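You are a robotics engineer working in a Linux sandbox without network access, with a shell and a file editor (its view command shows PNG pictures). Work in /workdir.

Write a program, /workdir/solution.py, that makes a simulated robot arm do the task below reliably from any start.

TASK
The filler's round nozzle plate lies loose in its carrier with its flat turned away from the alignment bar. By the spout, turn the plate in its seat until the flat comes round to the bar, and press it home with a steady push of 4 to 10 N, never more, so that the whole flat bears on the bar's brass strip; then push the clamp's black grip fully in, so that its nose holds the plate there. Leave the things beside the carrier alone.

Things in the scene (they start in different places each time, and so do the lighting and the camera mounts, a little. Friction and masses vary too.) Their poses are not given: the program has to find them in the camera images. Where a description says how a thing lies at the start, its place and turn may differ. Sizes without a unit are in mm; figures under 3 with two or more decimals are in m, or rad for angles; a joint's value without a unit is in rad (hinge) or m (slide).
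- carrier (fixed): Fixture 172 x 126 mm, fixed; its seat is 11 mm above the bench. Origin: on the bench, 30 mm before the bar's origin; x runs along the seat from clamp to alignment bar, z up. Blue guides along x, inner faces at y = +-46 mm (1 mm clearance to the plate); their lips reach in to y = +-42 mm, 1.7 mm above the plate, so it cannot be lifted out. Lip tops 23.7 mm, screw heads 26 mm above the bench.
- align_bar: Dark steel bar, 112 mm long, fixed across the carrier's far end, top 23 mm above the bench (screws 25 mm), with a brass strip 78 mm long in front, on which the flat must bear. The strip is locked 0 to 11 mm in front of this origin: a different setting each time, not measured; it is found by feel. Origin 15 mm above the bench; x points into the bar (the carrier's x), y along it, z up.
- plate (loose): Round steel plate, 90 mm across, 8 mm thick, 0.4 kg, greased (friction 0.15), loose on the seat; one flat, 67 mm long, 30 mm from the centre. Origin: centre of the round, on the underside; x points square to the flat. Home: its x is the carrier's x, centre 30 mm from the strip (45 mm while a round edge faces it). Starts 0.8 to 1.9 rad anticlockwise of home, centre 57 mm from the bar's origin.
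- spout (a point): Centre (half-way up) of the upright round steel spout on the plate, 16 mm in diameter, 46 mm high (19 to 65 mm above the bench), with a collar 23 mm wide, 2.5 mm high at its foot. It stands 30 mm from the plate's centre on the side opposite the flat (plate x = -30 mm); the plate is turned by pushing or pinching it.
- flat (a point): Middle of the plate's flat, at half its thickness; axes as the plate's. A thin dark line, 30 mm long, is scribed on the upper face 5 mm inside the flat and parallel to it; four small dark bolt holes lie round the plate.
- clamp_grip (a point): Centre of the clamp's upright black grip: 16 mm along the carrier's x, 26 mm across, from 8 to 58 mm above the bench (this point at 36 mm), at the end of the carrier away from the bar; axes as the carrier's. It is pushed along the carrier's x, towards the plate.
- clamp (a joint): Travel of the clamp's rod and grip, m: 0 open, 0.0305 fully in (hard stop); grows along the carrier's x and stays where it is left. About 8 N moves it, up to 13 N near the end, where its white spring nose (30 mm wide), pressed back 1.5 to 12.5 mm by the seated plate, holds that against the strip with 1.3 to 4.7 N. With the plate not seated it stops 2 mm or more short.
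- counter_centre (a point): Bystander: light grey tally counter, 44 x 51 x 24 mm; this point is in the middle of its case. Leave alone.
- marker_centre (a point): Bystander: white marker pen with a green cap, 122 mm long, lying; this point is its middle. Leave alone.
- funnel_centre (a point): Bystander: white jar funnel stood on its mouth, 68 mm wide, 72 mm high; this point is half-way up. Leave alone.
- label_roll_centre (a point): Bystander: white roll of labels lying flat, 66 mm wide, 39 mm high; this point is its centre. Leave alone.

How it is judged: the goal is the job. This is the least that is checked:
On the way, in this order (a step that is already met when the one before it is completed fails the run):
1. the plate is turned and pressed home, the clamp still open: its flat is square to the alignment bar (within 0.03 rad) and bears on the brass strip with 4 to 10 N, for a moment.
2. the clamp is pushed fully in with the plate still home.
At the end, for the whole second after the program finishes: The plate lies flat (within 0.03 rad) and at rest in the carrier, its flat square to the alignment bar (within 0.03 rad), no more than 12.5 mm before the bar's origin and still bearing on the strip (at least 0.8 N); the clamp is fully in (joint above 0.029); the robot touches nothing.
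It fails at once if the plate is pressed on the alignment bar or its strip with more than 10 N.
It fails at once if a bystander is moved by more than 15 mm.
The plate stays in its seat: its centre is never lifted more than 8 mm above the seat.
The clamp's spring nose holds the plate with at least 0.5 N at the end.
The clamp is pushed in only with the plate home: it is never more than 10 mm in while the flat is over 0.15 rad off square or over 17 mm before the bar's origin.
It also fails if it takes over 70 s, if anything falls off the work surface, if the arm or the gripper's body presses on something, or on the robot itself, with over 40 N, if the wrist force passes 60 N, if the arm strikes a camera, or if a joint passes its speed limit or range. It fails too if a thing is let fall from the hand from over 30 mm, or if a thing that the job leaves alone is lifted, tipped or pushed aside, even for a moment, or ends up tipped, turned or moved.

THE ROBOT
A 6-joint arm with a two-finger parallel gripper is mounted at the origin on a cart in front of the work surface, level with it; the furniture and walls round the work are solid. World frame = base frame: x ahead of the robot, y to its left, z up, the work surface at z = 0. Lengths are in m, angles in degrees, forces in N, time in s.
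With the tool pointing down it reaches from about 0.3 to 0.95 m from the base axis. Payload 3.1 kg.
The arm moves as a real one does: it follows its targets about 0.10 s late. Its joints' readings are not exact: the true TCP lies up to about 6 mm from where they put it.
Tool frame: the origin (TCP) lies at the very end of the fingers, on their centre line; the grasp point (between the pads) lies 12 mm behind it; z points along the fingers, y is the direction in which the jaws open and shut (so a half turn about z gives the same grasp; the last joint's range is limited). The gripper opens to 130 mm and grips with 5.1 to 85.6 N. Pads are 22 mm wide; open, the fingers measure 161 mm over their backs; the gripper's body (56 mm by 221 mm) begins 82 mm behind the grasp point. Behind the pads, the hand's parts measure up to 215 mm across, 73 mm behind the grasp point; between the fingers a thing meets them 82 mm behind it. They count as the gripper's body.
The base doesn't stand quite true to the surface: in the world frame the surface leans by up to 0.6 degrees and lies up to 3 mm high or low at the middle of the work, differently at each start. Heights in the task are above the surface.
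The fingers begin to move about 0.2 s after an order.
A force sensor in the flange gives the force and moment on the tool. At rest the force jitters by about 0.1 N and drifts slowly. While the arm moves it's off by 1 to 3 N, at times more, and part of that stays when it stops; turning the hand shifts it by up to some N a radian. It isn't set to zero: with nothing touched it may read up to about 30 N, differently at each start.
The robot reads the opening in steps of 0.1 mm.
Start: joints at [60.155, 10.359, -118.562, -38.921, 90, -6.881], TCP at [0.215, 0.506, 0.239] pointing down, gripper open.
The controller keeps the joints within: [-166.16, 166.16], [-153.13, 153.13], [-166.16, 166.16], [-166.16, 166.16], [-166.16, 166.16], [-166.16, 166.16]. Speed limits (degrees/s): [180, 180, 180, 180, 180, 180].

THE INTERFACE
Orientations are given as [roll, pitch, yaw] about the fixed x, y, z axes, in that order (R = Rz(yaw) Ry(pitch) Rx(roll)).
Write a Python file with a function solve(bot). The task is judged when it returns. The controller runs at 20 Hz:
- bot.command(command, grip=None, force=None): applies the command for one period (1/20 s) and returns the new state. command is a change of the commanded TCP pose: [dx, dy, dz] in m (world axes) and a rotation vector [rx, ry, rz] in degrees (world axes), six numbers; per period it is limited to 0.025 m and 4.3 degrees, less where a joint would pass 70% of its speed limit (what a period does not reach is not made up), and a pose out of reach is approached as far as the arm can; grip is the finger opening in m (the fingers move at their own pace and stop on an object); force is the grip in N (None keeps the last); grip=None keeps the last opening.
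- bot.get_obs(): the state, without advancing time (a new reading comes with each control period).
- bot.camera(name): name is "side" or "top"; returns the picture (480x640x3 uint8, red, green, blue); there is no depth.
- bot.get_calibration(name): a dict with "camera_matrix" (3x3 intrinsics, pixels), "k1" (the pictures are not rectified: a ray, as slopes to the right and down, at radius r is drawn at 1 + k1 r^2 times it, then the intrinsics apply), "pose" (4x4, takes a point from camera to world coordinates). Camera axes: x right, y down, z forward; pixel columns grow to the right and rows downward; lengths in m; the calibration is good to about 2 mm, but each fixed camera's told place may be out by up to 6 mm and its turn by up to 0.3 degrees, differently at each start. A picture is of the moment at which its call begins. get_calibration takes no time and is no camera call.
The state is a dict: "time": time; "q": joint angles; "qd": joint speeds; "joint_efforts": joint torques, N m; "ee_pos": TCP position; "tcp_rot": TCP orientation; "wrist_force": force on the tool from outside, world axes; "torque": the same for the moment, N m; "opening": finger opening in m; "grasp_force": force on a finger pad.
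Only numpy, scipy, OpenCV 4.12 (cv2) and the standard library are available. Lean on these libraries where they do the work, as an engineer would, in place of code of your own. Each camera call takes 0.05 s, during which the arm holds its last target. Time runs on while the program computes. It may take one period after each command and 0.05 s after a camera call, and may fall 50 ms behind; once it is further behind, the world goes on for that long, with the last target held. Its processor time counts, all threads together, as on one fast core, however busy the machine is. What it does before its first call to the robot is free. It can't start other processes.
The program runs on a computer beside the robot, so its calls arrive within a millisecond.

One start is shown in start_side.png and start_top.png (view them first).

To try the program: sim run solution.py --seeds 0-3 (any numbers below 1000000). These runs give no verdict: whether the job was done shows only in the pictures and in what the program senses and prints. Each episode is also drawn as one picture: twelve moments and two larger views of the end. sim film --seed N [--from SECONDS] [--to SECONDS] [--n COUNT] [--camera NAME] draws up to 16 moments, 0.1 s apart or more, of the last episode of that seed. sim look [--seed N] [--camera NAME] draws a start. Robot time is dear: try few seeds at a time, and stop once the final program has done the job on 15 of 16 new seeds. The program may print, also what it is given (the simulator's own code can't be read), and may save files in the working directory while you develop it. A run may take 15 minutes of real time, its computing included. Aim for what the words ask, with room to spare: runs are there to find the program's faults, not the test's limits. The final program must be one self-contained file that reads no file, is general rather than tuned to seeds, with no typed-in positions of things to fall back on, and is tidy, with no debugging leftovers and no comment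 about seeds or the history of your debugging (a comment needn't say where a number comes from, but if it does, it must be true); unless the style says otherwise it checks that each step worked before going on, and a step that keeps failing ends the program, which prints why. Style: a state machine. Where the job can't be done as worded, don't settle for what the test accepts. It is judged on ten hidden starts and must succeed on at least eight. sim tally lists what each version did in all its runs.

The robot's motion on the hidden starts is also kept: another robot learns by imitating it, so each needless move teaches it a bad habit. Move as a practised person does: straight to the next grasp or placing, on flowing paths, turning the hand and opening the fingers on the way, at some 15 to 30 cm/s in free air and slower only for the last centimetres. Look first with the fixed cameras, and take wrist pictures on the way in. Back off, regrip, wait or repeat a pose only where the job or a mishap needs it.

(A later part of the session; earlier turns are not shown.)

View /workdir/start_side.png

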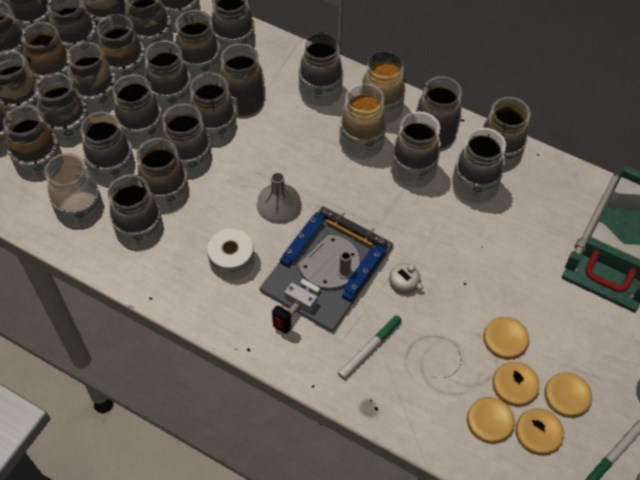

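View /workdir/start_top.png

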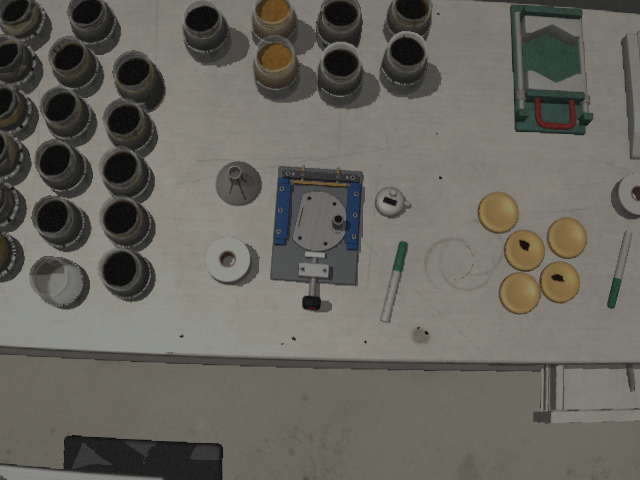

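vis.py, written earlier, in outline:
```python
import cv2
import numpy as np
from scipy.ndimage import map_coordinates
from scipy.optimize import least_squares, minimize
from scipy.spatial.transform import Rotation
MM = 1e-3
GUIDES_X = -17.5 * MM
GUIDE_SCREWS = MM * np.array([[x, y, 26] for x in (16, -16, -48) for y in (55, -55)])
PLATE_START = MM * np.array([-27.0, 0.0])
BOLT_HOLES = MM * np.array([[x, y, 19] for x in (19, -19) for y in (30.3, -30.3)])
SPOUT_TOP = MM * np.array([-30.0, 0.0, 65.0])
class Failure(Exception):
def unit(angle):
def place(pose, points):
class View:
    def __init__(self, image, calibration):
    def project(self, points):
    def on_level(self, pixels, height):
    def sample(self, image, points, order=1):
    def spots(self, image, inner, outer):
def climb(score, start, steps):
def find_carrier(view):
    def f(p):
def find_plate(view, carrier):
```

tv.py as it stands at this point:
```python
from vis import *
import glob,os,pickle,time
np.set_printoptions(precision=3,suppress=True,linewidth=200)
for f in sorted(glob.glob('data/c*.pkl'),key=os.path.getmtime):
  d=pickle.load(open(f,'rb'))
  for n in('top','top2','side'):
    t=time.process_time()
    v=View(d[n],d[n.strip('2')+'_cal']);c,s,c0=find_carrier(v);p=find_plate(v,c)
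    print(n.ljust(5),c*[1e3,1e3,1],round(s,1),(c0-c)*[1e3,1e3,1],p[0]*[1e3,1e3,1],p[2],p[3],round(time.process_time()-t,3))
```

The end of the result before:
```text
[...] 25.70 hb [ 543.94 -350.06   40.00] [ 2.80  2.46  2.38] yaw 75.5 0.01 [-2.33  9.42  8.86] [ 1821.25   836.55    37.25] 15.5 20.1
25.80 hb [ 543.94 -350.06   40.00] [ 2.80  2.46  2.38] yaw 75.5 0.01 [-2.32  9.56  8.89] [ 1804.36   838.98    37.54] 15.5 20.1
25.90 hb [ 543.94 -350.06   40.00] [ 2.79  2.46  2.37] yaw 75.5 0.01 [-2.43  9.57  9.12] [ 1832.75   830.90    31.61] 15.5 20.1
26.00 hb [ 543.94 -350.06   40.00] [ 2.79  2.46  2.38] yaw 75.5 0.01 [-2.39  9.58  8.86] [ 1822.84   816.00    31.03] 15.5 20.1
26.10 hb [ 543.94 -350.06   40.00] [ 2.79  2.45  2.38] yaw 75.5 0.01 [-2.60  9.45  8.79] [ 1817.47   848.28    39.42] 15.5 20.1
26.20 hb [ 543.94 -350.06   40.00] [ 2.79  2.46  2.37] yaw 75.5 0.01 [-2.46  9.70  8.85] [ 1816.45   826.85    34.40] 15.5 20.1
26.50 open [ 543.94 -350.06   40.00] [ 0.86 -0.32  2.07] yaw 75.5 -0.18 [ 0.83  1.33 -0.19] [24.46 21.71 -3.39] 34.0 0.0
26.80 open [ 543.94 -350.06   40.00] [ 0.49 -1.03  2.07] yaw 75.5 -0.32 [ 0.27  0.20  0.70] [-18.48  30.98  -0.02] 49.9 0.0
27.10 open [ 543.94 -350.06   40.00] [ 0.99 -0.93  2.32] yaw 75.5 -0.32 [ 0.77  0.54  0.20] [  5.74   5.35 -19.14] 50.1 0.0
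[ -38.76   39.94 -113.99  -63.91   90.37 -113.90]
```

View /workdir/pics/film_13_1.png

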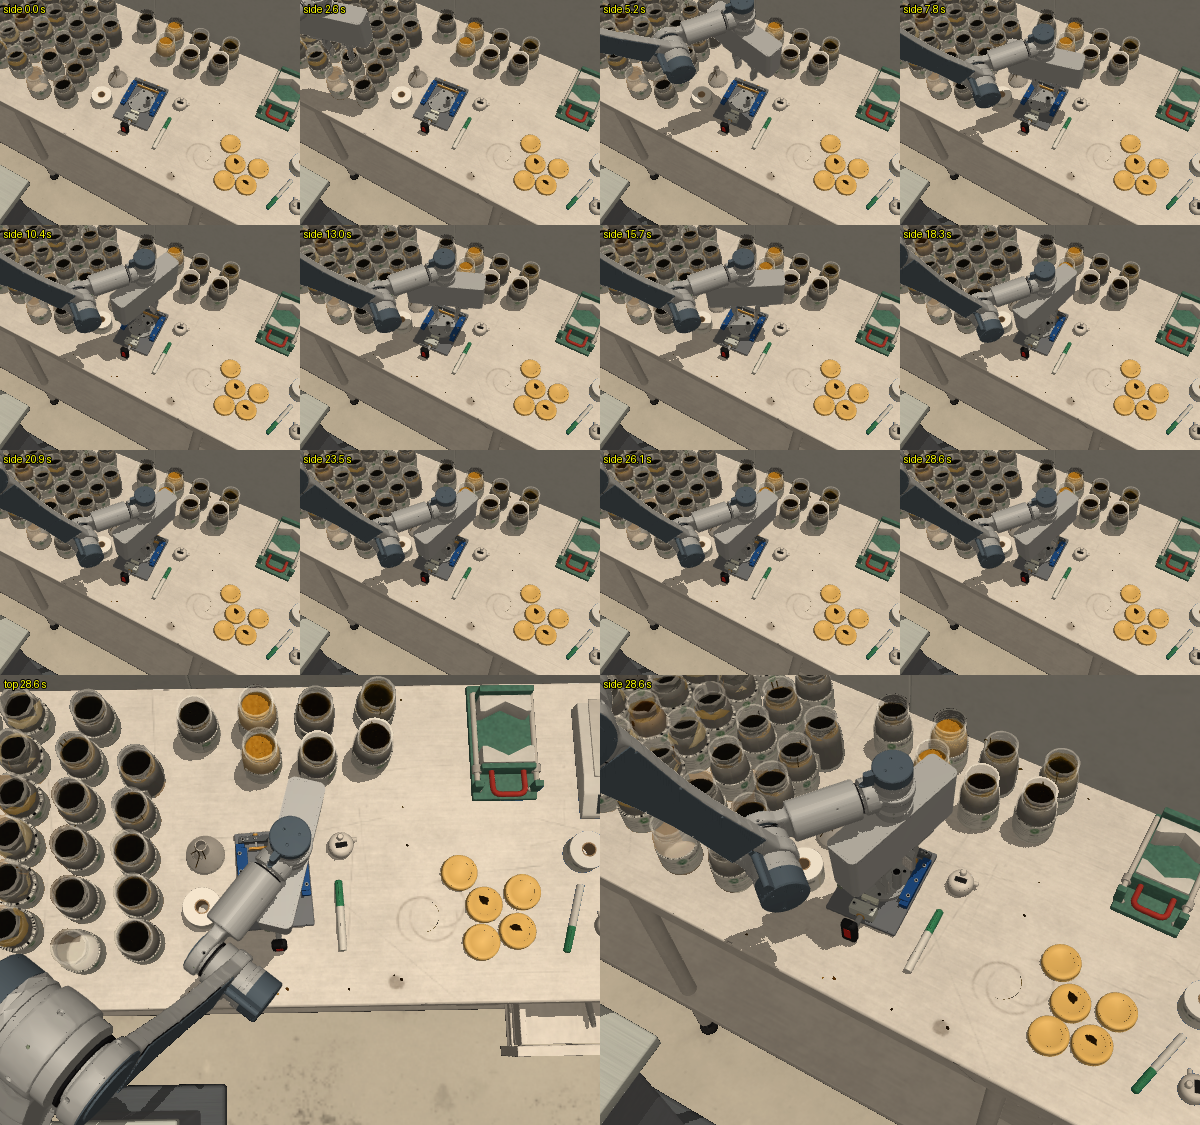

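```bash
cd /workdir; cat > hb.py <<'E'
from vis import *
import pickle
np.set_printoptions(precision=2,suppress=True,linewidth=200)
L,pics,car,pl,sp,ct,cs=pickle.load(open('data/e1.pkl','rb'))
cs_=find_carrier(View(pics[0][2],cs))[0]
off=[np.zeros(3),np.r_[cs_[:2]-car[:2],0]]
def outline(W,Ln,r,h):
    P=[];N=[]
    for s in(1,-1):
        for y in np.linspace(-Ln+r,Ln-r,40):
            if abs(y)>45:P.append([s*W,y,h]);N.append([0,1,0])
        for x in np.linspace(-W+r,W-r,10):P.append([x,s*Ln,h]);N.append([1,0,0])
        for t in(1,-1):
            for a in(.3,.6,.95,1.27):P.append([s*(W-r+r*np.cos(a)),t*(Ln-r+r*np.sin(a)),h]);N.append([-s*np.sin(a),t*np.cos(a),0])
    return np.array(P)*MM*[1,1,-1],np.array(N)
D=[]
for o,t,s in pics[2:7]:
    for k,(im,c) in enumerate(((t,ct),(s,cs))):
        v=View(im,c);g=cv2.GaussianBlur(v.rgb,(0,0),.8);gx=cv2.Sobel(g,-1,1,0)/8;gy=cv2.Sobel(g,-1,0,1)/8
        D.append((o,k,v,np.sqrt(np.sqrt((gx**2+gy**2).sum(2)))))
def W(o,k,P,d): return Rotation.from_euler('xyz',o['tcp_rot'],degrees=True).apply(P)+o['ee_pos']+d*MM+off[k]
def sc(x,D=D):
    P,N=outline(*x[3:7]);return sum(v.sample(e,W(o,k,P,x[:3])).mean() for o,k,v,e in D)
best=max(([0,0,0,28,110.5,10,h] for h in range(140,220,2)),key=lambda x:sc(np.array(x)))
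x=np.array(best,float);print(x)
for i in range(3): x,s=climb(sc,x,[2]*7);print(x,s)
for i in range(5): print(climb(lambda d:sc(np.r_[d,x[3:]],D[2*i:2*i+2]),x[:3],[1]*3))
r=[]
for o,k,v,e in [D[i] for i in (0,2,1,3)]:
    u0=v.project(sp+[0,0,.1]).astype(int)-[110,110]
    a=cv2.resize(v.rgb[u0[1]:u0[1]+200,u0[0]:u0[0]+220,::-1]*1.4,None,fx=4,fy=4,interpolation=cv2.INTER_CUBIC).clip(0,255).astype('u1')
    for h,col in((x[6],(0,0,255)),(94,(0,255,0))):
      for p in v.project(W(o,k,outline(*x[3:6],h)[0],x[:3])): cv2.circle(a,tuple(((p-u0+.5)*4).astype(int).tolist()),1,col,-1)
    for p in v.project(W(o,k,MM*np.array([[a_,b,0] for a_ in(11,-11) for b in(25,-25)]),x[:3])): cv2.circle(a,tuple(((p-u0+.5)*4).astype(int).tolist()),2,(0,255,255),-1)
    r.append(a)
cv2.imwrite('a.png',np.vstack([np.hstack(r[:2]),np.hstack(r[2:])]))
E
python3 hb.py
```

View /workdir/a.png

```text
[  0.    0.    0.   28.  110.5  10.  208. ]
[ -3.6    4.19  -1.02  27.84 110.32  11.56 203.86] 44.37181091308594
[ -3.57   4.19  -0.99  27.82 110.32  11.51 203.78] 44.37223434448242
[ -3.57   4.19  -0.99  27.82 110.32  11.51 203.78] 44.37223434448242
(array([-3.18,  4.54, -1.71]), np.float64(8.951216697692871))
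(array([-3.71,  4.15, -0.19]), np.float64(7.4458489418029785))
(array([-3.68,  4.26, -1.07]), np.float64(9.66048812866211))
(array([-3.66,  4.21, -0.94]), np.float64(9.032442092895508))
(array([-3.92,  3.58, -0.08]), np.float64(9.388731002807617))
```

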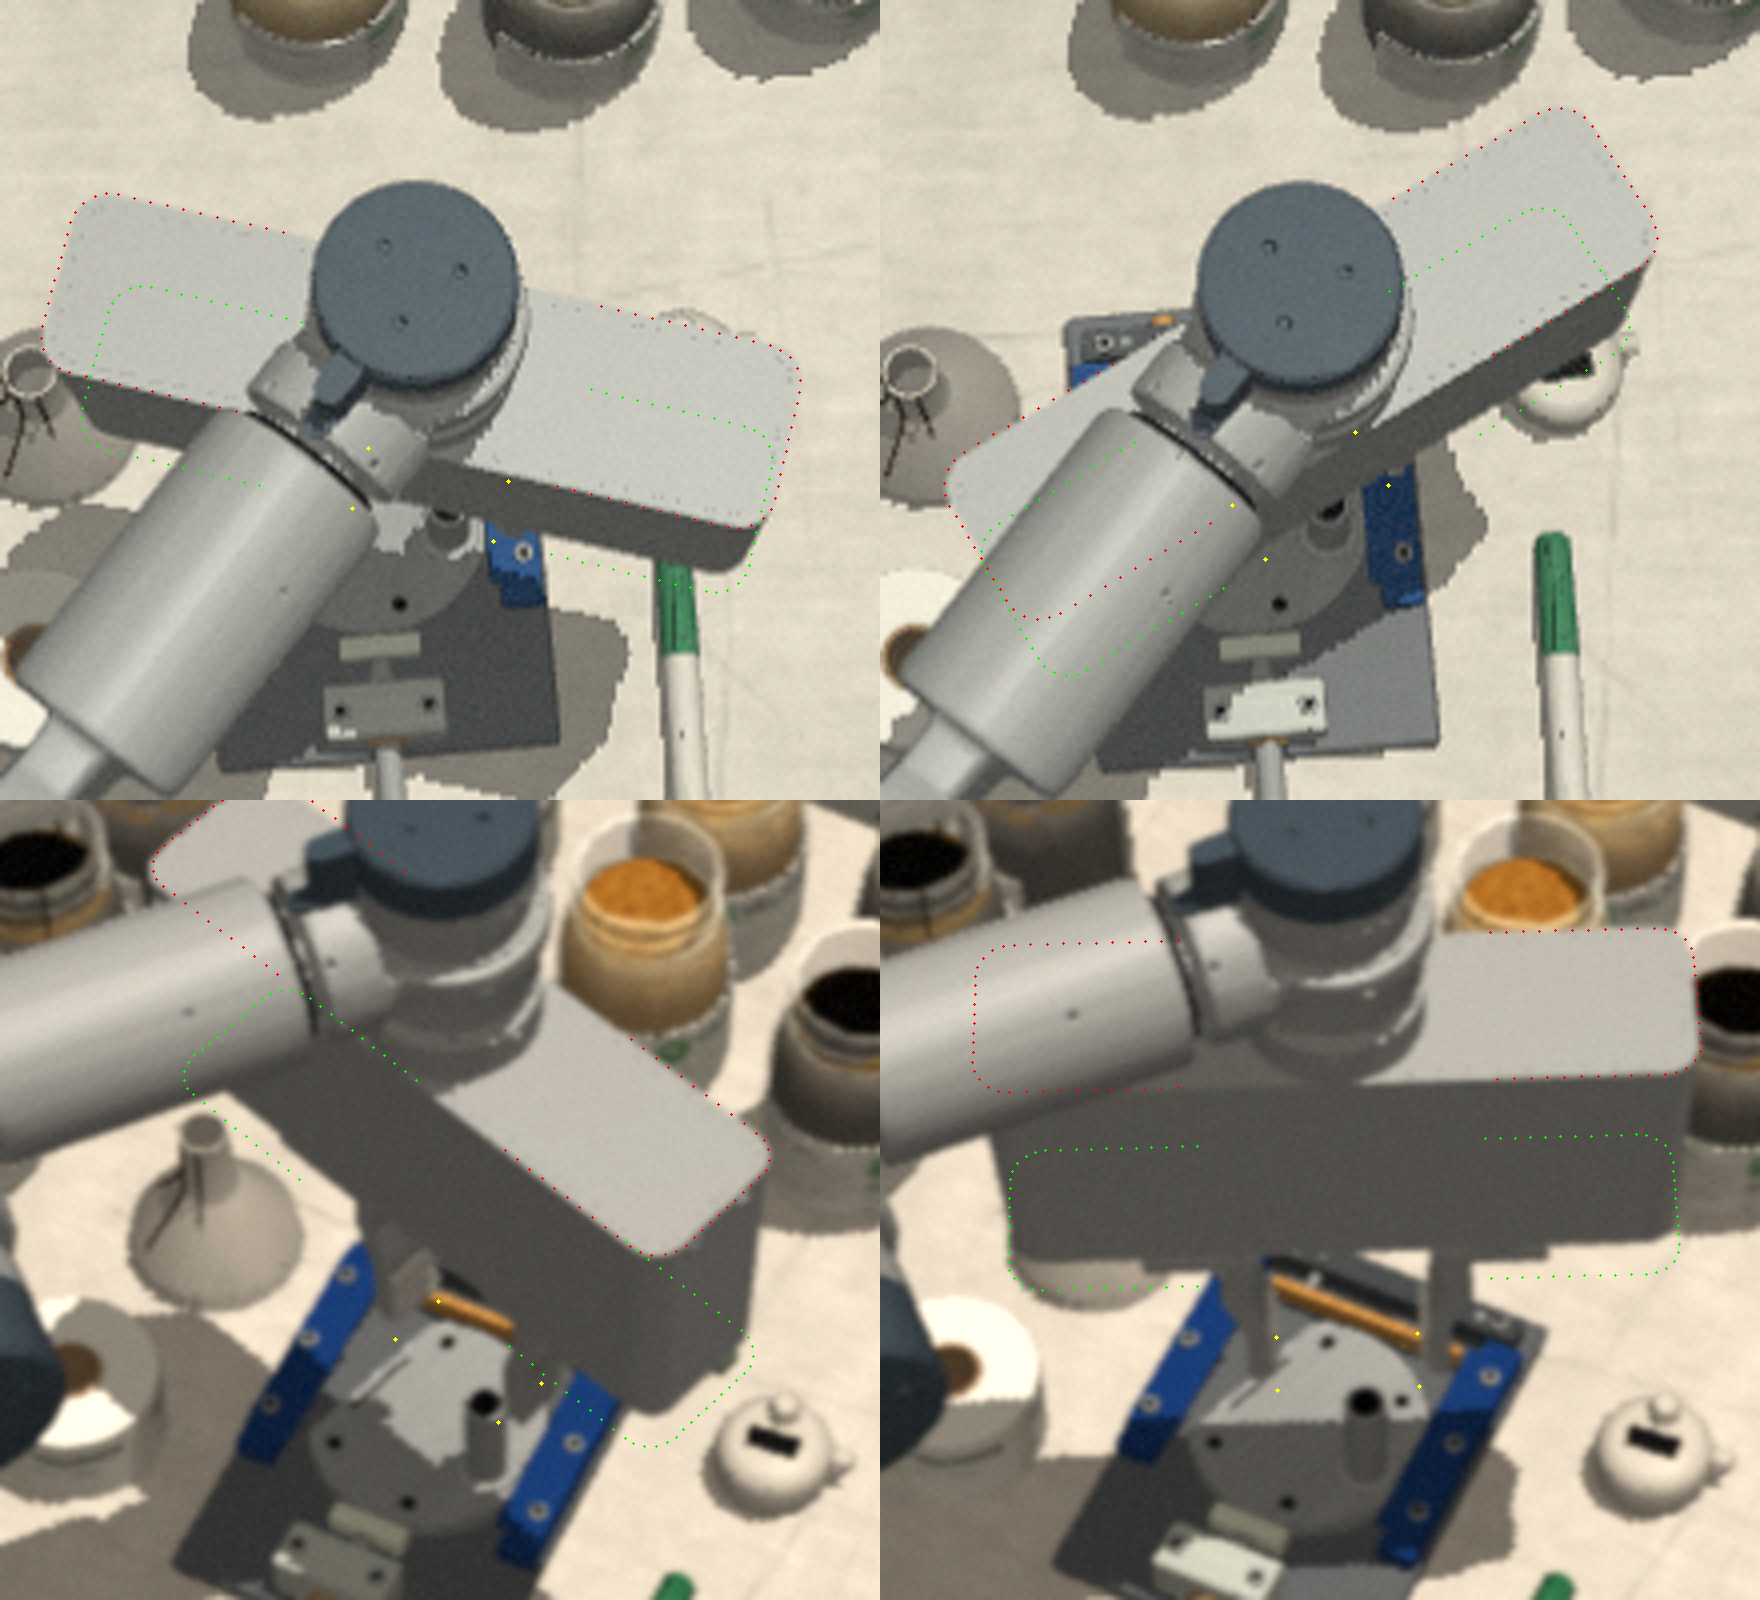

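```bash
cd /workdir; cat > solution.py <<'E'
"""Turn the nozzle plate home by its spout, press it on the brass strip and close the clamp.

The job is a state machine:

    look -> reach -> pinch -> turn -> press -> cross -> clamp -> withdraw

Each state checks its own result.  A plate that does not get home leads through `regroup` to a
new reach; any other failure, or one that keeps coming back, ends the program with the reason.

Lengths are in m and angles in rad.  A planar pose is (x, y, yaw).  Parts are described in the
carrier's frame, with heights above the bench.
"""
import cv2
import numpy as np
from scipy.interpolate import BSpline
from scipy.ndimage import map_coordinates
from scipy.optimize import minimize
from scipy.spatial.transform import Rotation

cv2.setNumThreads(1)
MM = 1e-3
PERIOD = 0.05

# The carrier and its clamp.
GUIDE_TOP = 23.7 * MM
GUIDE_SPACING = 103 * MM            # between the middles of the blue guides
GUIDE_MIDDLE_X = -17.5 * MM
GUIDE_SCREWS = MM * np.array([[x, y, 26] for x in (16, -16, -48) for y in (55, -55)])
STRIP_RANGE = (19 * MM, 30 * MM)    # where the strip's face can be
STRIP_TOP = 20 * MM
STRIP_HALF_THICKNESS = 2 * MM
GRIP_BACK_X = -162.5 * MM           # with the clamp open
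CLAMP_TRAVEL = 30.5 * MM

# The plate, in its own frame.
PLATE_RADIUS = 45 * MM
FLAT_X = 30 * MM
CORNER_ANGLE = np.arccos(FLAT_X / PLATE_RADIUS)
BOLT_HOLES = MM * np.array([[x, y, 19] for x in (19, -19) for y in (30.3, -30.3)])
SPOUT_TOP = MM * np.array([-30.0, 0.0, 65.0])
SPOUT_WIDTH = 16 * MM

# The robot.
START_TARGET = (np.array([0.215, 0.506, 0.239]), np.radians(67.036))
BODY_HALF_SIZE = MM * np.array([28.0, 110.5])
BODY_CORNER = 11.5 * MM
BODY_TOP = 199 * MM                 # above the TCP
PAD_HALF_WIDTH = 11 * MM
SENSOR_LEVER = 0.195                # from the wrist sensor to the pads

# The motion.
PINCH_HEIGHT = 35 * MM
CLAMP_HEIGHT = 38 * MM
CLEAR_HEIGHT = 90 * MM
WIDE_JAWS = 46 * MM
LOOSE_JAWS = 20 * MM
PINCH_FORCE = 14.0
STANDOFF = 3.5 * MM                 # between flat and strip at the end of the turn
PRESS_FORCE = 6.7
STOP_FORCE = 19.0                   # more than the clamp needs to slide
SQUARE_WITHIN = 0.025
ATTEMPTS = 3


class Failure(Exception):
    """A step did not work; the message says why."""


class NotHome(Failure):
    """The plate did not get home; a new pinch may put that right."""


# ------------------------------------------------------------------------------ geometry

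def turned(yaw, points):
    """Turns points (..., 3) about the vertical."""
    c, s = np.cos(yaw), np.sin(yaw)
    return np.asarray(points) @ np.array([[c, s, 0], [-s, c, 0], [0, 0, 1]])


def place(pose, points):
    """Takes points (..., 3) from a frame with the given planar pose to its parent frame."""
    return turned(pose[2], points) + [pose[0], pose[1], 0]


def ease(u):
    """Rises smoothly from 0 to 1 as u does."""
    u = np.clip(u, 0, 1)
    return u * u * (3 - 2 * u)


def beyond(value, band):
    """The part of a value that lies outside +-band."""
    return value - np.clip(value, -band, band)


def curve(corners, speed, rise=0.4, fall=0.6):
    """Yields (share of the way, point) for each period of a path that rounds off the corners."""
    knots = np.r_[0, 0, np.linspace(0, 1, len(corners) - 1), 1, 1]
    spline = BSpline(knots, np.array(corners), 2)
    u = np.linspace(0, 1, 300)
    way = np.r_[0, np.cumsum(np.linalg.norm(np.diff(spline(u), axis=0), axis=1))]
    duration = way[-1] / speed + (rise + fall) / 2
    t = np.arange(PERIOD / 2, duration, PERIOD)
    covered = np.cumsum(ease(t / rise) * ease((duration - t) / fall))
    for share in covered / covered[-1]:
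        yield share, spline(np.interp(share * way[-1], way, u))


def climb(score, start, steps):
    """The maximum of score(x) nearest to start."""
    simplex = np.vstack([np.zeros(len(steps)), np.eye(len(steps))])
    best = minimize(lambda u: -score(start + u * steps), simplex[0], method="Nelder-Mead",
                    options={"initial_simplex": simplex, "xatol": 0.03, "fatol": np.inf})
    return start + best.x * steps


# -------------------------------------------------------------------------------- vision

class View:
    """A picture from one of the fixed cameras, with its calibration."""

    def __init__(self, bot, name):
        self.rgb = bot.camera(name).astype(np.float32)
        self.grey = cv2.cvtColor(self.rgb, cv2.COLOR_RGB2GRAY)
        calibration = bot.get_calibration(name)
        self.matrix = np.asarray(calibration["camera_matrix"])
        self.k1 = calibration["k1"]
        pose = np.asarray(calibration["pose"])
        self.axes, self.origin = pose[:3, :3], pose[:3, 3]

    def project(self, points):
        local = (points - self.origin) @ self.axes
        slopes = local[..., :2] / local[..., 2:]
        slopes = slopes * (1 + self.k1 * (slopes ** 2).sum(-1, keepdims=True))
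        return slopes * np.diag(self.matrix)[:2] + self.matrix[:2, 2]

    def on_level(self, pixels, height):
        """Where the rays of the pixels meet a level plane."""
        slopes = cv2.undistortPoints(pixels.reshape(-1, 1, 2).astype(float), self.matrix,
                                     np.array([self.k1, 0, 0, 0]))[:, 0]
        rays = np.c_[slopes, np.ones(len(slopes))] @ self.axes.T
        return self.origin + rays * (height - self.origin[2]) / rays[:, 2:]

    def sample(self, image, points, order=3):
        """The values of a one-channel image at world points."""
        pixels = self.project(points)
        return map_coordinates(image, [pixels[..., 1], pixels[..., 0]], order=order,
                               mode="nearest", prefilter=False)

    def colours(self):
        """Red, green and blue, balanced on the bench and freed of brightness."""
        bench = np.median(self.rgb[::8, ::8].reshape(-1, 3), axis=0)
        red, green, blue = (channel / level for channel, level in zip(cv2.split(self.rgb), bench))
        total = red + green + blue + 0.3
        return red / total, green / total, blue / total


def spots(image, inner, outer):
    """Brings out bright spots of a size between two blur radii."""
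    return cv2.GaussianBlur(image, (0, 0), inner) - cv2.GaussianBlur(image, (0, 0), outer)


def find_carrier(view):
    """The carrier's world pose: roughly from the blue guides, then finely from their screws."""
    red, green, blue = view.colours()
    blueness = cv2.GaussianBlur(blue - np.maximum(red, green), (0, 0), 0.7)
    level = np.partition(blueness.ravel(), -500)[-500]
    mask = cv2.morphologyEx(np.uint8(blueness > level / 2), cv2.MORPH_CLOSE, np.ones((5, 5)))
    _, labels, stats, _ = cv2.connectedComponentsWithStats(mask)
    areas = stats[:, cv2.CC_STAT_AREA]
    blobs = [view.on_level(np.argwhere(labels == k)[:, ::-1], GUIDE_TOP)[:, :2]
             for k in 1 + np.argsort(-areas[1:])[:4] if areas[k] > 300]
    pairs = [(a, b) for i, a in enumerate(blobs) for b in blobs[:i]
             if abs(np.linalg.norm(a.mean(0) - b.mean(0)) - GUIDE_SPACING) < 8 * MM]
    if not pairs:
        raise Failure("the carrier's blue guides are not in view")
    a, b = pairs[0]
    along = np.linalg.svd(np.vstack([a - a.mean(0), b - b.mean(0)]), full_matrices=False)[2][0]
    middle = (a.mean(0) + b.mean(0)) / 2

    # The bar's end is the one with brass at it.
    ways = [np.array([*(middle - GUIDE_MIDDLE_X * d), np.arctan2(d[1], d[0])])
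            for d in (along, -along)]
    pose = max(ways, key=lambda way: brass_profile(view, red - blue, way)[1].max())

    heads = spots(-blueness, 1.3, 3.0)
    pose = climb(lambda p: view.sample(heads, place(p, GUIDE_SCREWS)).mean(), pose, [MM, MM, 0.01])

    # A screw head is a bright ring round a dark socket.
    detail = spots(view.grey, 0.3, 3.0)
    ring = np.array([turned(k * np.pi / 4, [2.6 * MM, 0, 0]) for k in range(8)])

    def rings(p):
        screws = place(p, GUIDE_SCREWS)
        return (view.sample(detail, screws[:, None] + ring).mean()
                - view.sample(detail, screws).mean() / 2)

    return climb(rings, pose, [MM / 2, MM / 2, 0.005])


def brass_profile(view, yellowness, carrier):
    """Places along the carrier where the strip may be, and the yellowness across each."""
    xs = np.arange(STRIP_RANGE[0] - 2 * MM, STRIP_RANGE[1] + 5 * MM, 0.1 * MM)
    x, y = np.meshgrid(xs, np.linspace(-34, 34, 35) * MM, indexing="ij")
    points = np.dstack([x, y, np.full_like(x, STRIP_TOP)])
    return xs, view.sample(yellowness, place(carrier, points)).mean(axis=1)


def find_strip(view, carrier):
    """About where the strip's face is: this only tells the hand where to start feeling for it."""
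    xs, profile = brass_profile(view, view.rgb[..., 0] - view.rgb[..., 2], carrier)
    weights = np.maximum(profile - (profile.max() + profile.min()) / 2, 0)
    return np.clip(np.average(xs, weights=weights) - STRIP_HALF_THICKNESS, *STRIP_RANGE)


def find_plate(view, carrier):
    """The plate's pose in the carrier, from its bolt holes and the spout's dark bore."""
    shade = -np.log(view.grey + 10)
    holes, bore = spots(shade, 0.8, 2.2), spots(shade, 2.2, 4.0)
    marks = np.vstack([BOLT_HOLES, SPOUT_TOP])

    def darkness(points, order=3):
        points = place(carrier, points)
        return np.concatenate([view.sample(holes, points[..., :4, :], order),
                               view.sample(bore, points[..., 4:, :], order)], axis=-1)

    angles = np.arange(-0.5, 2.2, 0.03)
    centres = MM * np.array([[x, y, 0] for x in np.arange(-32, 3, 1.2) for y in (-1, 0.3, 1.6)])
    grid = np.array([turned(angle, marks) for angle in angles])[:, None] + centres[:, None]
    scores = np.sqrt(np.maximum(darkness(grid, order=1), 0)).sum(axis=-1)
    i, j = np.unravel_index(scores.argmax(), scores.shape)
    pose = climb(lambda p: darkness(place(p, marks)).sum(),
                 np.array([*centres[j, :2], angles[i]]), [MM, MM, 0.02])
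    if np.sort(darkness(place(pose, marks)))[1] < 0.1:
        raise Failure("the plate's bolt holes and spout cannot be made out")
    return pose


def body_outline():
    """Points round the top face of the gripper's body (tool frame) and their outward normals."""
    x, y = BODY_HALF_SIZE - BODY_CORNER
    quarter = ([(x, along, 0) for along in np.linspace(45 * MM, y, 14)]
               + [(x, y, angle) for angle in np.linspace(0.3, 1.27, 4)]
               + [(across, y, np.pi / 2) for across in np.linspace(x, 1.5 * MM, 7)])
    normals = np.array([[np.cos(angle), np.sin(angle), 0] for _, _, angle in quarter])
    points = np.array([[a, b, -BODY_TOP] for a, b, _ in quarter]) + BODY_CORNER * normals
    mirrors = np.array([[a, b, 1] for a in (1, -1) for b in (1, -1)])[:, None]
    return (points * mirrors).reshape(-1, 3), (normals * mirrors).reshape(-1, 3)


class HandSighting:
    """How well the outline of the gripper's body fits one picture, for shifts of the hand."""

    REACH = 24      # pixels

    def __init__(self, view, state, camera_offset):
        tool = Rotation.from_euler("xyz", state["tcp_rot"], degrees=True)
        points, normals = (tool.apply(vectors) for vectors in body_outline())
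        points = points + state["ee_pos"] + camera_offset
        self.view, self.middle = view, points.mean(axis=0)
        pixels = view.project(points)
        tangents = view.project(points + MM * np.cross(normals, [0, 0, 1])) - pixels
        outward = tangents[:, ::-1] * [1, -1] / np.linalg.norm(tangents, axis=1, keepdims=True)
        outward *= np.sign(((view.project(points + MM * normals) - pixels) * outward).sum(1))[:, None]
        rays = view.origin - points
        facing = (normals * rays).sum(axis=1) > 0.06 * np.linalg.norm(rays, axis=1)

        smooth = cv2.GaussianBlur(view.rgb, (0, 0), 0.7)
        size = (2 * self.REACH + 1,) * 2
        self.fit = np.zeros(size, np.float32)
        for pixel, normal, side_visible in zip(pixels, outward, facing):
            step = (cv2.getRectSubPix(smooth, size, tuple(pixel - 0.7 * normal))
                    - cv2.getRectSubPix(smooth, size, tuple(pixel + 0.7 * normal)))
            # The top face is brighter than the body's sides; against the scene any step counts.
            if side_visible:
                contrast = np.maximum(step @ np.full(3, 1 / 3, np.float32), 0)
            else:
                contrast = np.abs(step) @ np.full(3, 1 / 3, np.float32)
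            self.fit += np.sqrt(contrast) / len(pixels)

    def score(self, shifts, order):
        moved = self.view.project(self.middle + shifts) - self.view.project(self.middle) + self.REACH
        return map_coordinates(self.fit, moved.T[::-1], order=order, mode="nearest", prefilter=False)


def find_hand(sightings):
    """The shift from where the robot's readings put the hand to where the cameras see it."""
    span = np.arange(-20, 21, 1.5) * MM
    shifts = np.stack(np.meshgrid(span, span, span[4:-4]), axis=-1).reshape(-1, 3)
    start = shifts[sum(s.score(shifts, 1) for s in sightings).argmax()]
    shift = climb(lambda d: sum(s.score(d[None], 3)[0] for s in sightings), start, [MM] * 3)
    if any(s.score(shift[None], 1)[0] < 1.3 * np.median(s.fit) for s in sightings):
        raise Failure("the gripper cannot be made out in the pictures")
    return shift


# ----------------------------------------------------------------------------------- arm

class Arm:
    """Moves the downward-pointing hand in the carrier's frame and reads the load on it."""

    def __init__(self, bot, carrier):
        self.bot, self.carrier = bot, carrier
        self.state = bot.get_obs()
        self.shift = np.zeros(3)        # where the hand really is, less its reading
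        self.world_target, self.world_yaw = START_TARGET
        self.zero = np.zeros(6)
        self.readings = [self.wrench()]

    def to_carrier(self, reading):
        return turned(-self.carrier[2], reading + self.shift - [*self.carrier[:2], 0])

    @property
    def target(self):
        return self.to_carrier(self.world_target)

    @property
    def position(self):
        return self.to_carrier(self.state["ee_pos"])

    @property
    def yaw(self):
        return self.world_yaw - self.carrier[2]

    def tool(self):
        return Rotation.from_euler("xyz", self.state["tcp_rot"], degrees=True)

    def wrench(self):
        """The sensor's force and moment in the tool's axes, with which its offset turns."""
        return self.tool().inv().apply([self.state["wrist_force"], self.state["torque"]]).ravel()

    def step(self, point, yaw=None, grip=None, force=None):
        """Commands a pose for one period."""
        target = place(self.carrier, point) - self.shift
        turn = 0.0 if yaw is None else yaw - self.yaw
        self.state = self.bot.command([*(target - self.world_target), 0, 0, np.degrees(turn)],
                                      grip=grip, force=force)
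        self.world_target, self.world_yaw = target, self.world_yaw + turn
        self.readings = self.readings[-3:] + [self.wrench()]

    def tare(self):
        """Takes the last few readings as no load."""
        self.zero = np.mean(self.readings, axis=0)

    def load(self):
        """The force on the pads.  Its level part comes from the moment, the steadier reading."""
        wrench = (self.readings[-1] - self.zero).reshape(2, 3)
        force, moment = turned(-self.carrier[2], self.tool().apply(wrench))
        return np.array([-moment[1] / SENSOR_LEVER, moment[0] / SENSOR_LEVER, force[2]])


# ----------------------------------------------------------------------------------- job

class Job:
    """The state machine: each state is a method that returns the next one."""

    def __init__(self, bot):
        self.bot = bot
        self.arm = None
        self.carrier_seen = {}      # the carrier's world pose as each camera has it
        self.plate = None           # in the carrier's frame
        self.strip_x = None
        self.hand_found = False

    def run(self):
        state, attempts = self.look, 1
        while state is not None:
            try:
                state = state()
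            except Failure as failure:
                if isinstance(failure, NotHome) and attempts < ATTEMPTS:
                    print(f"{state.__name__}: {failure}; trying again")
                    state, attempts = self.regroup, attempts + 1
                else:
                    print(f"Stopped in {state.__name__}: {failure}")
                    return
        print("Done: the plate is home and the clamp is in")

    def see_plate(self):
        self.plate = find_plate(View(self.bot, "top"), self.carrier_seen["top"])

    def plate_fault(self):
        """Why the plate, as last seen, is not home; None if it is."""
        x, _, angle = self.plate
        gap = self.strip_x - x - FLAT_X
        if abs(angle) > SQUARE_WITHIN or abs(gap) > 2.5 * MM:
            return f"the flat is {angle:.3f} rad off square and {gap / MM:.1f} mm from the strip"
        return None

    def sight_hand(self, name):
        state = self.bot.get_obs()
        offset = self.carrier_seen[name] - self.arm.carrier
        return HandSighting(View(self.bot, name), state, [*offset[:2], 0])

    def look(self):
        """Finds the carrier in both cameras, and the plate and strip in it."""
        top, side = View(self.bot, "top"), View(self.bot, "side")
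        self.carrier_seen = {"top": find_carrier(top), "side": find_carrier(side)}
        difference = self.carrier_seen["side"] - self.carrier_seen["top"]
        if np.linalg.norm(difference[:2]) > 35 * MM or abs(difference[2]) > 0.05:
            raise Failure("the two cameras disagree about where the carrier is")
        self.plate = find_plate(top, self.carrier_seen["top"])
        self.strip_x = find_strip(top, self.carrier_seen["top"])
        self.arm = Arm(self.bot, self.carrier_seen["top"] + 0.35 * difference)
        return self.reach

    def reach(self):
        """Swings over and down round the spout; pictures on the way down correct the aim."""
        arm = self.arm
        start, start_yaw = arm.target, arm.yaw
        goal = place(self.plate, [SPOUT_TOP[0], 0, PINCH_HEIGHT])
        goal_yaw = self.plate[2] - np.pi / 2        # the jaws shut along the plate's x
        if self.hand_found:
            corners = [start, [*goal[:2], CLEAR_HEIGHT + 20 * MM], [*goal[:2], 70 * MM], goal]
            speed, pending = 0.15, []
        else:
            corners = [start, [*(0.2 * start + 0.8 * goal)[:2], 0.22],
                       [*goal[:2], 0.18], [*goal[:2], 0.08], goal]
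            speed, pending = 0.29, ["top", "side"]

        sightings, shift, blend = [], arm.shift, 0.0
        for count, (share, point) in enumerate(curve(corners, speed, fall=1.3)):
            arm.shift = arm.shift + (shift - arm.shift) * blend
            arm.step(point, start_yaw + (goal_yaw - start_yaw) * ease(share / 0.8), grip=WIDE_JAWS)
            if point[2] > 95 * MM:
                arm.tare()
            elif arm.load()[2] > 10:
                raise NotHome("a finger came down on something")
            if self.hand_found:
                blend = min(blend + 0.15, 0.5)
            elif not pending:
                shift, self.hand_found = find_hand(sightings), True
            elif point[2] < 0.135 and count % 2 == 0:
                sightings.append(self.sight_hand(pending.pop(0)))
        return self.pinch

    def pinch(self):
        """Shuts the jaws gently on the spout."""
        arm = self.arm
        for count in range(30):
            opening = SPOUT_WIDTH + (8 - 2 * count) * MM
            arm.step(arm.target, grip=max(opening, 0), force=PINCH_FORCE)
            if arm.state["opening"] > SPOUT_WIDTH + 5 * MM:
                arm.tare()
            elif arm.state["grasp_force"] > 0.7 * PINCH_FORCE:
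                break
        if abs(arm.state["opening"] - SPOUT_WIDTH) > 2 * MM:
            raise NotHome(f"the jaws shut to {arm.state['opening'] / MM:.1f} mm, not on the spout")
        return self.turn

    def turn(self):
        """Turns the plate about its centre, and slides it on as the flat makes room."""
        arm = self.arm
        start_x, start_y, start_angle = self.plate
        end_x = self.strip_x - FLAT_X - STANDOFF
        duration = 1.2 + 0.8 * abs(start_angle)
        progress, give = 0.0, np.zeros(3)
        for _ in range(round(3 * duration / PERIOD)):
            load = arm.load()
            if np.linalg.norm(load) > 25:
                raise NotHome("the plate jammed while turning")
            # The hand gives way to the guides, seat and strip, and waits while the strip resists.
            give += PERIOD * MM * np.array([1.0, 0.8, 0.5]) * beyond(load, 2.0)
            progress += PERIOD / duration * (1 - ease((-load[0] - 2.5) / 2.5))
            share = ease(progress)
            angle = start_angle * (1 - share)
            overhang = PLATE_RADIUS * np.cos(max(CORNER_ANGLE - abs(angle), 0))
            clear_x = start_x - 2 * MM * ease(progress / 0.25)
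            room = (PLATE_RADIUS - overhang) / (PLATE_RADIUS - FLAT_X)
            x = clear_x + (end_x - clear_x) * room * ease(progress / 0.5)
            spout = place([x, start_y * (1 - share), angle], [SPOUT_TOP[0], 0, PINCH_HEIGHT])
            arm.step(spout + give, angle - np.pi / 2)
            if arm.state["opening"] < SPOUT_WIDTH - 3 * MM:
                raise NotHome("the spout slipped out of the jaws")
            if progress >= 1:
                return self.press
        raise NotHome("the plate would not turn")

    def press(self):
        """Eases the jaws and pushes with the rear pad, so that the flat can square itself."""
        arm = self.arm
        for _ in range(10):
            arm.step(arm.target, grip=LOOSE_JAWS, force=PINCH_FORCE)
        arm.tare()
        contact_x = self.strip_x - FLAT_X + SPOUT_TOP[0] + (LOOSE_JAWS - SPOUT_WIDTH) / 2
        steady = 0.0
        for _ in range(round(12 / PERIOD)):
            load = arm.load()
            push = -load[0]
            forward = 0.35 * MM * (PRESS_FORCE - push)
            if push < 1.5:
                forward += np.clip(3 * (contact_x - 2.5 * MM - arm.target[0]), 0, 6 * MM)
            # A flat that bears on one corner only shows as a side load, which the hand follows.
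            sideways = 0.5 * MM * beyond(load[1], 0.5)
            arm.step(arm.target + PERIOD * np.array([forward, sideways, 0]))
            seated = abs(push - PRESS_FORCE) < 1.2 and abs(load[1]) < 1.5
            steady = steady + PERIOD if seated else 0.0
            if steady > 0.6:
                return self.cross
            if push > 9:
                raise NotHome("the push rose too fast")
            if arm.position[0] > contact_x + 8 * MM:
                raise NotHome("the plate met no strip")
        raise NotHome("the push on the strip did not settle")

    def let_go(self):
        """Opens the jaws clear of the spout."""
        for _ in range(5):
            self.arm.step(self.arm.target, grip=WIDE_JAWS)

    def cross(self):
        """Hops over the spout and the grip, shutting the jaws, and looks at the plate."""
        arm = self.arm
        self.let_go()
        start, start_yaw = arm.target, arm.yaw
        goal = np.array([GRIP_BACK_X - PAD_HALF_WIDTH - 7 * MM, 0, CLAMP_HEIGHT])
        corners = [start, [*start[:2], CLEAR_HEIGHT], [*(start + goal)[:2] / 2, CLEAR_HEIGHT + 5 * MM],
                   [goal[0] - 8 * MM, 0, CLEAR_HEIGHT], goal]
        for share, point in curve(corners, 0.17):
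            arm.step(point, start_yaw * (1 - ease((share - 0.12) / 0.73)),
                     grip=0.0 if share > 0.35 else None, force=40)
            if share < 0.8:
                arm.tare()
            elif arm.load()[2] > 12:
                raise Failure("the fingers came down on the clamp")
        self.see_plate()
        if fault := self.plate_fault():
            raise NotHome(fault)
        return self.clamp

    def clamp(self):
        """Pushes the grip with the shut fingers until the clamp is on its stop."""
        arm = self.arm
        arm.tare()
        stop_x = GRIP_BACK_X - PAD_HALF_WIDTH + CLAMP_TRAVEL
        for count in range(round(6 / PERIOD)):
            speed = np.clip(4 * (stop_x - arm.target[0]), 7 * MM, 50 * MM) * ease((count + 1) / 4)
            arm.step(arm.target + [speed * PERIOD, 0, 0])
            short = stop_x - arm.position[0]
            if -arm.load()[0] > STOP_FORCE + (10 if short > 6 * MM else 0):
                break
            if short < -10 * MM:
                raise Failure("the fingers missed the clamp's grip")
        if short > 2.5 * MM:
            raise Failure(f"the clamp stopped {short / MM:.1f} mm short")
        return self.withdraw

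    def withdraw(self):
        """Draws the hand back and up, and looks that the plate is still home."""
        arm = self.arm
        start = arm.target
        back = start[0] - 20 * MM
        for _, point in curve([start, [back, 0, start[2]], [back, 0, CLEAR_HEIGHT]], 0.15, fall=0.4):
            arm.step(point)
        self.see_plate()
        if fault := self.plate_fault():
            raise Failure(fault)
        return None

    def regroup(self):
        """Lets go, lifts the hand out of the top camera's way and finds the plate again."""
        arm = self.arm
        self.let_go()
        start, start_yaw = arm.target, arm.yaw
        goal = [GRIP_BACK_X - 20 * MM, 0, CLEAR_HEIGHT + 10 * MM]
        for share, point in curve([start, [*start[:2], 0.1], [*start[:2], 0.11], goal], 0.15):
            arm.step(point, start_yaw * (1 - ease((share - 0.3) / 0.7)))
        self.see_plate()
        return self.reach


def solve(bot):
    Job(bot).run()
E
cat > harness.py <<'E'

import pickle as _pk, sys as _sys
class _Bot:
    def __init__(s,b): s.b=b;s.L=[];s.pics=[];s.job=None
    def tag(s):
        f=_sys._getframe(2)
        while f and f.f_back and f.f_back.f_code.co_name!='run': f=f.f_back
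        return f.f_code.co_name
    def command(s,c,**k):
        o=s.b.command(c,**k);a=s.job.arm
        s.L.append(dict(o,tag=s.tag(),cmd=a.world_target+c[:3],shift=a.shift.copy(),zero=a.zero.copy(),cyaw=a.yaw+np.radians(c[5])));return o
    def camera(s,n):
        o=s.b.get_obs();im=s.b.camera(n);s.pics.append((n,s.tag(),o,im));return im
    def get_obs(s): return s.b.get_obs()
    def get_calibration(s,n): return s.b.get_calibration(n)
def solve(bot):
    np.set_printoptions(precision=2,suppress=True)
    b=_Bot(bot);j=Job(b);b.job=j
    HOOK(j)
    try: j.run()
    finally:
        a=j.arm;T=bot.get_obs()['time']
        if a is not None and CLEAN:
            s=a.target
            for _,p in curve([s,[*s[:2],.2],[*s[:2],.25],s*[1,1,0]+turned(-a.carrier[2],[0,.3,.25])],.4): a.step(p)
            b.camera('top');b.camera('side')
        cal={n:bot.get_calibration(n) for n in('top','side')}
        k=int(abs(cal['top']['pose'][0][3])*1e7)
        _pk.dump(dict(L=b.L,pics=b.pics,cal=cal,seen=j.carrier_seen,car=a and a.carrier,strip=j.strip_x,T=T),open(f'/workdir/data/r{k}.pkl','wb'))
        print('id',k,'T',T,'shift',a.shift*1e3,'strip',j.strip_x*1e3,'plate',j.plate*[1e3,1e3,100])
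CLEAN=True
def HOOK(j):pass
E
cat > tv.py <<'E'
from solution import *
import glob,os,pickle,time
np.set_printoptions(precision=3,suppress=True,linewidth=200)
class B:
  def __init__(s,im,c):s.im=im;s.c=c
  def camera(s,n):return s.im
  def get_calibration(s,n):return s.c
if __name__=="__main__":
 for f in sorted(glob.glob('data/c*.pkl'),key=os.path.getmtime):
  d=pickle.load(open(f,'rb'))
  for n in('top','side'):
    t=time.process_time()
    v=View(B(d[n],d[n+'_cal']),n);c=find_carrier(v);t1=time.process_time();p=find_plate(v,c);t2=time.process_time()
    print(n.ljust(5),c*[1e3,1e3,1],p*[1e3,1e3,1],round(find_strip(v,c)*1e3,2),round(t1-t,3),round(t2-t1,3))
 L,pics,car,pl,sp,ct,cs=pickle.load(open('data/e1.pkl','rb'))
 c2=find_carrier(View(B(pics[0][2],cs),0))
 for o,t,s in pics[1:]:
    t0=time.process_time();S=[HandSighting(View(B(t,ct),0),o,np.zeros(3)),HandSighting(View(B(s,cs),0),o,np.r_[(c2-car)[:2],0])];t1=time.process_time();d=find_hand(S)
    print(d*1e3,[s.score(d[None],1)[0]/np.median(s.fit) for s in S],t1-t0,time.process_time()-t1)
 print([o['tcp_rot'] for o,_,_ in pics])
E
python3 tv.py
```

```text
top   [ 578.153 -315.886    0.068] [-26.975  -0.212   1.249] 21.78 0.694 0.032
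side  [ 582.021 -328.108    0.067] [-26.809   0.026   1.249] 21.63 0.033 0.019
top   [ 547.335 -383.952   -0.494] [-26.584   0.534   1.601] 25.63 0.299 0.021
side  [ 537.345 -380.635   -0.492] [-26.479   0.653   1.603] 25.33 0.025 0.016
top   [ 545.823 -427.4     -0.447] [-26.6     0.342   0.863] 19.88 0.034 0.022
side  [ 546.179 -420.873   -0.446] [-26.742   0.594   0.862] 19.73 0.038 0.022
top   [ 528.494 -369.232   -0.15 ] [-27.098  -0.146   0.979] 23.52 0.083 0.022
side  [ 529.229 -368.355   -0.151] [-27.259   0.043   0.973] 23.55 0.039 0.023
top   [ 544.392 -407.212   -0.335] [-27.281  -0.202   0.853] 20.08 0.06 0.025
side  [ 545.104 -405.366   -0.33 ] [-27.299   0.164   0.849] 20.57 0.039 0.023
top   [ 537.653 -370.457   -0.456] [-26.811  -0.181   0.99 ] 24.32 0.026 0.016
side  [ 540.931 -371.612   -0.45 ] [-26.872  -0.17    0.992] 24.47 0.028 0.018
top   [ 567.526 -344.948   -0.273] [-26.374   0.262   1.164] 24.16 0.044 0.027
side  [ 573.471 -338.937   -0.278] [-26.351   0.399   1.161] 24.13 0.046 0.029
top   [ 583.617 -316.079   -0.364] [-27.002   0.602   1.704] 24.48 0.282 0.028
side  [ 580.019 -312.013   -0.363] [-27.133   0.663   1.703] 24.59 0.045 0.021
top   [ 593.918 -324.513   -0.029] [-26.412  -0.274   1.208] 28.04 0.085 0.028
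side  [ 593.415 -331.583   -0.027] [-26.274   0.07    1.208] 28.26 0.041 0.027
top   [ 527.549 -422.042   -0.034] [-26.766   0.628   1.811] 19.84 0.087 0.019
side  [ 514.507 -417.326   -0.029] [-26.656   0.318   1.806] 19.62 0.037 0.022
top   [ 537.902 -387.451   -0.412] [-26.922  -0.456   1.728] 26.19 0.042 0.02
side  [ 536.372 -380.727   -0.409] [-26.775  -0.128   1.724] 26.32 0.043 0.025
top   [ 534.513 -343.628   -0.483] [-27.1     0.396   0.941] 23.35 0.036 0.024
side  [ 547.274 -339.377   -0.48 ] [-27.264   0.635   0.946] 23.71 0.044 0.034
[-4.092  4.307  4.403] [np.float32(4.556315), np.float32(2.5855994)] 0.03169940999999987 0.011154357000000559
[-3.446  4.439  3.37 ] [np.float32(4.636209), np.float32(3.8305886)] 0.4800005400000007 0.013253885999999326
[-3.638  4.095  4.49 ] [np.float32(2.560047), np.float32(2.1967053)] 0.017256683999999467 0.012803933999999018
[-3.762  4.064  3.687] [np.float32(2.9736397), np.float32(4.08909)] 0.027456153000001038 0.016508012999999266
[-3.584  4.186  3.776] [np.float32(4.086186), np.float32(3.3953855)] 0.021314278000000186 0.015885912999999974
[-3.712  3.867  3.757] [np.float32(3.0008464), np.float32(3.677511)] 0.018063992000000084 0.01094166800000096
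[-3.72   3.921  3.764] [np.float32(2.9651475), np.float32(3.6532414)] 0.014004644999999982 0.012852499000000961
[-3.769  3.845  4.043] [np.float32(3.0091562), np.float32(3.652528)] 0.018574579000000924 0.013506206000000631
[array([-179.868,    0.364,   67.12 ]), array([179.867,  -0.364, -14.609]), array([179.876,  -0.364, -14.619]), array([179.896,  -0.352,  30.384]), array([179.869,  -0.369,  75.387]), array([179.848,  -0.389,   3.838]), array([179.872,  -0.372,  75.382]), array([179.866,  -0.367,  75.248]), array([179.876,  -0.509,  75.478])]
```

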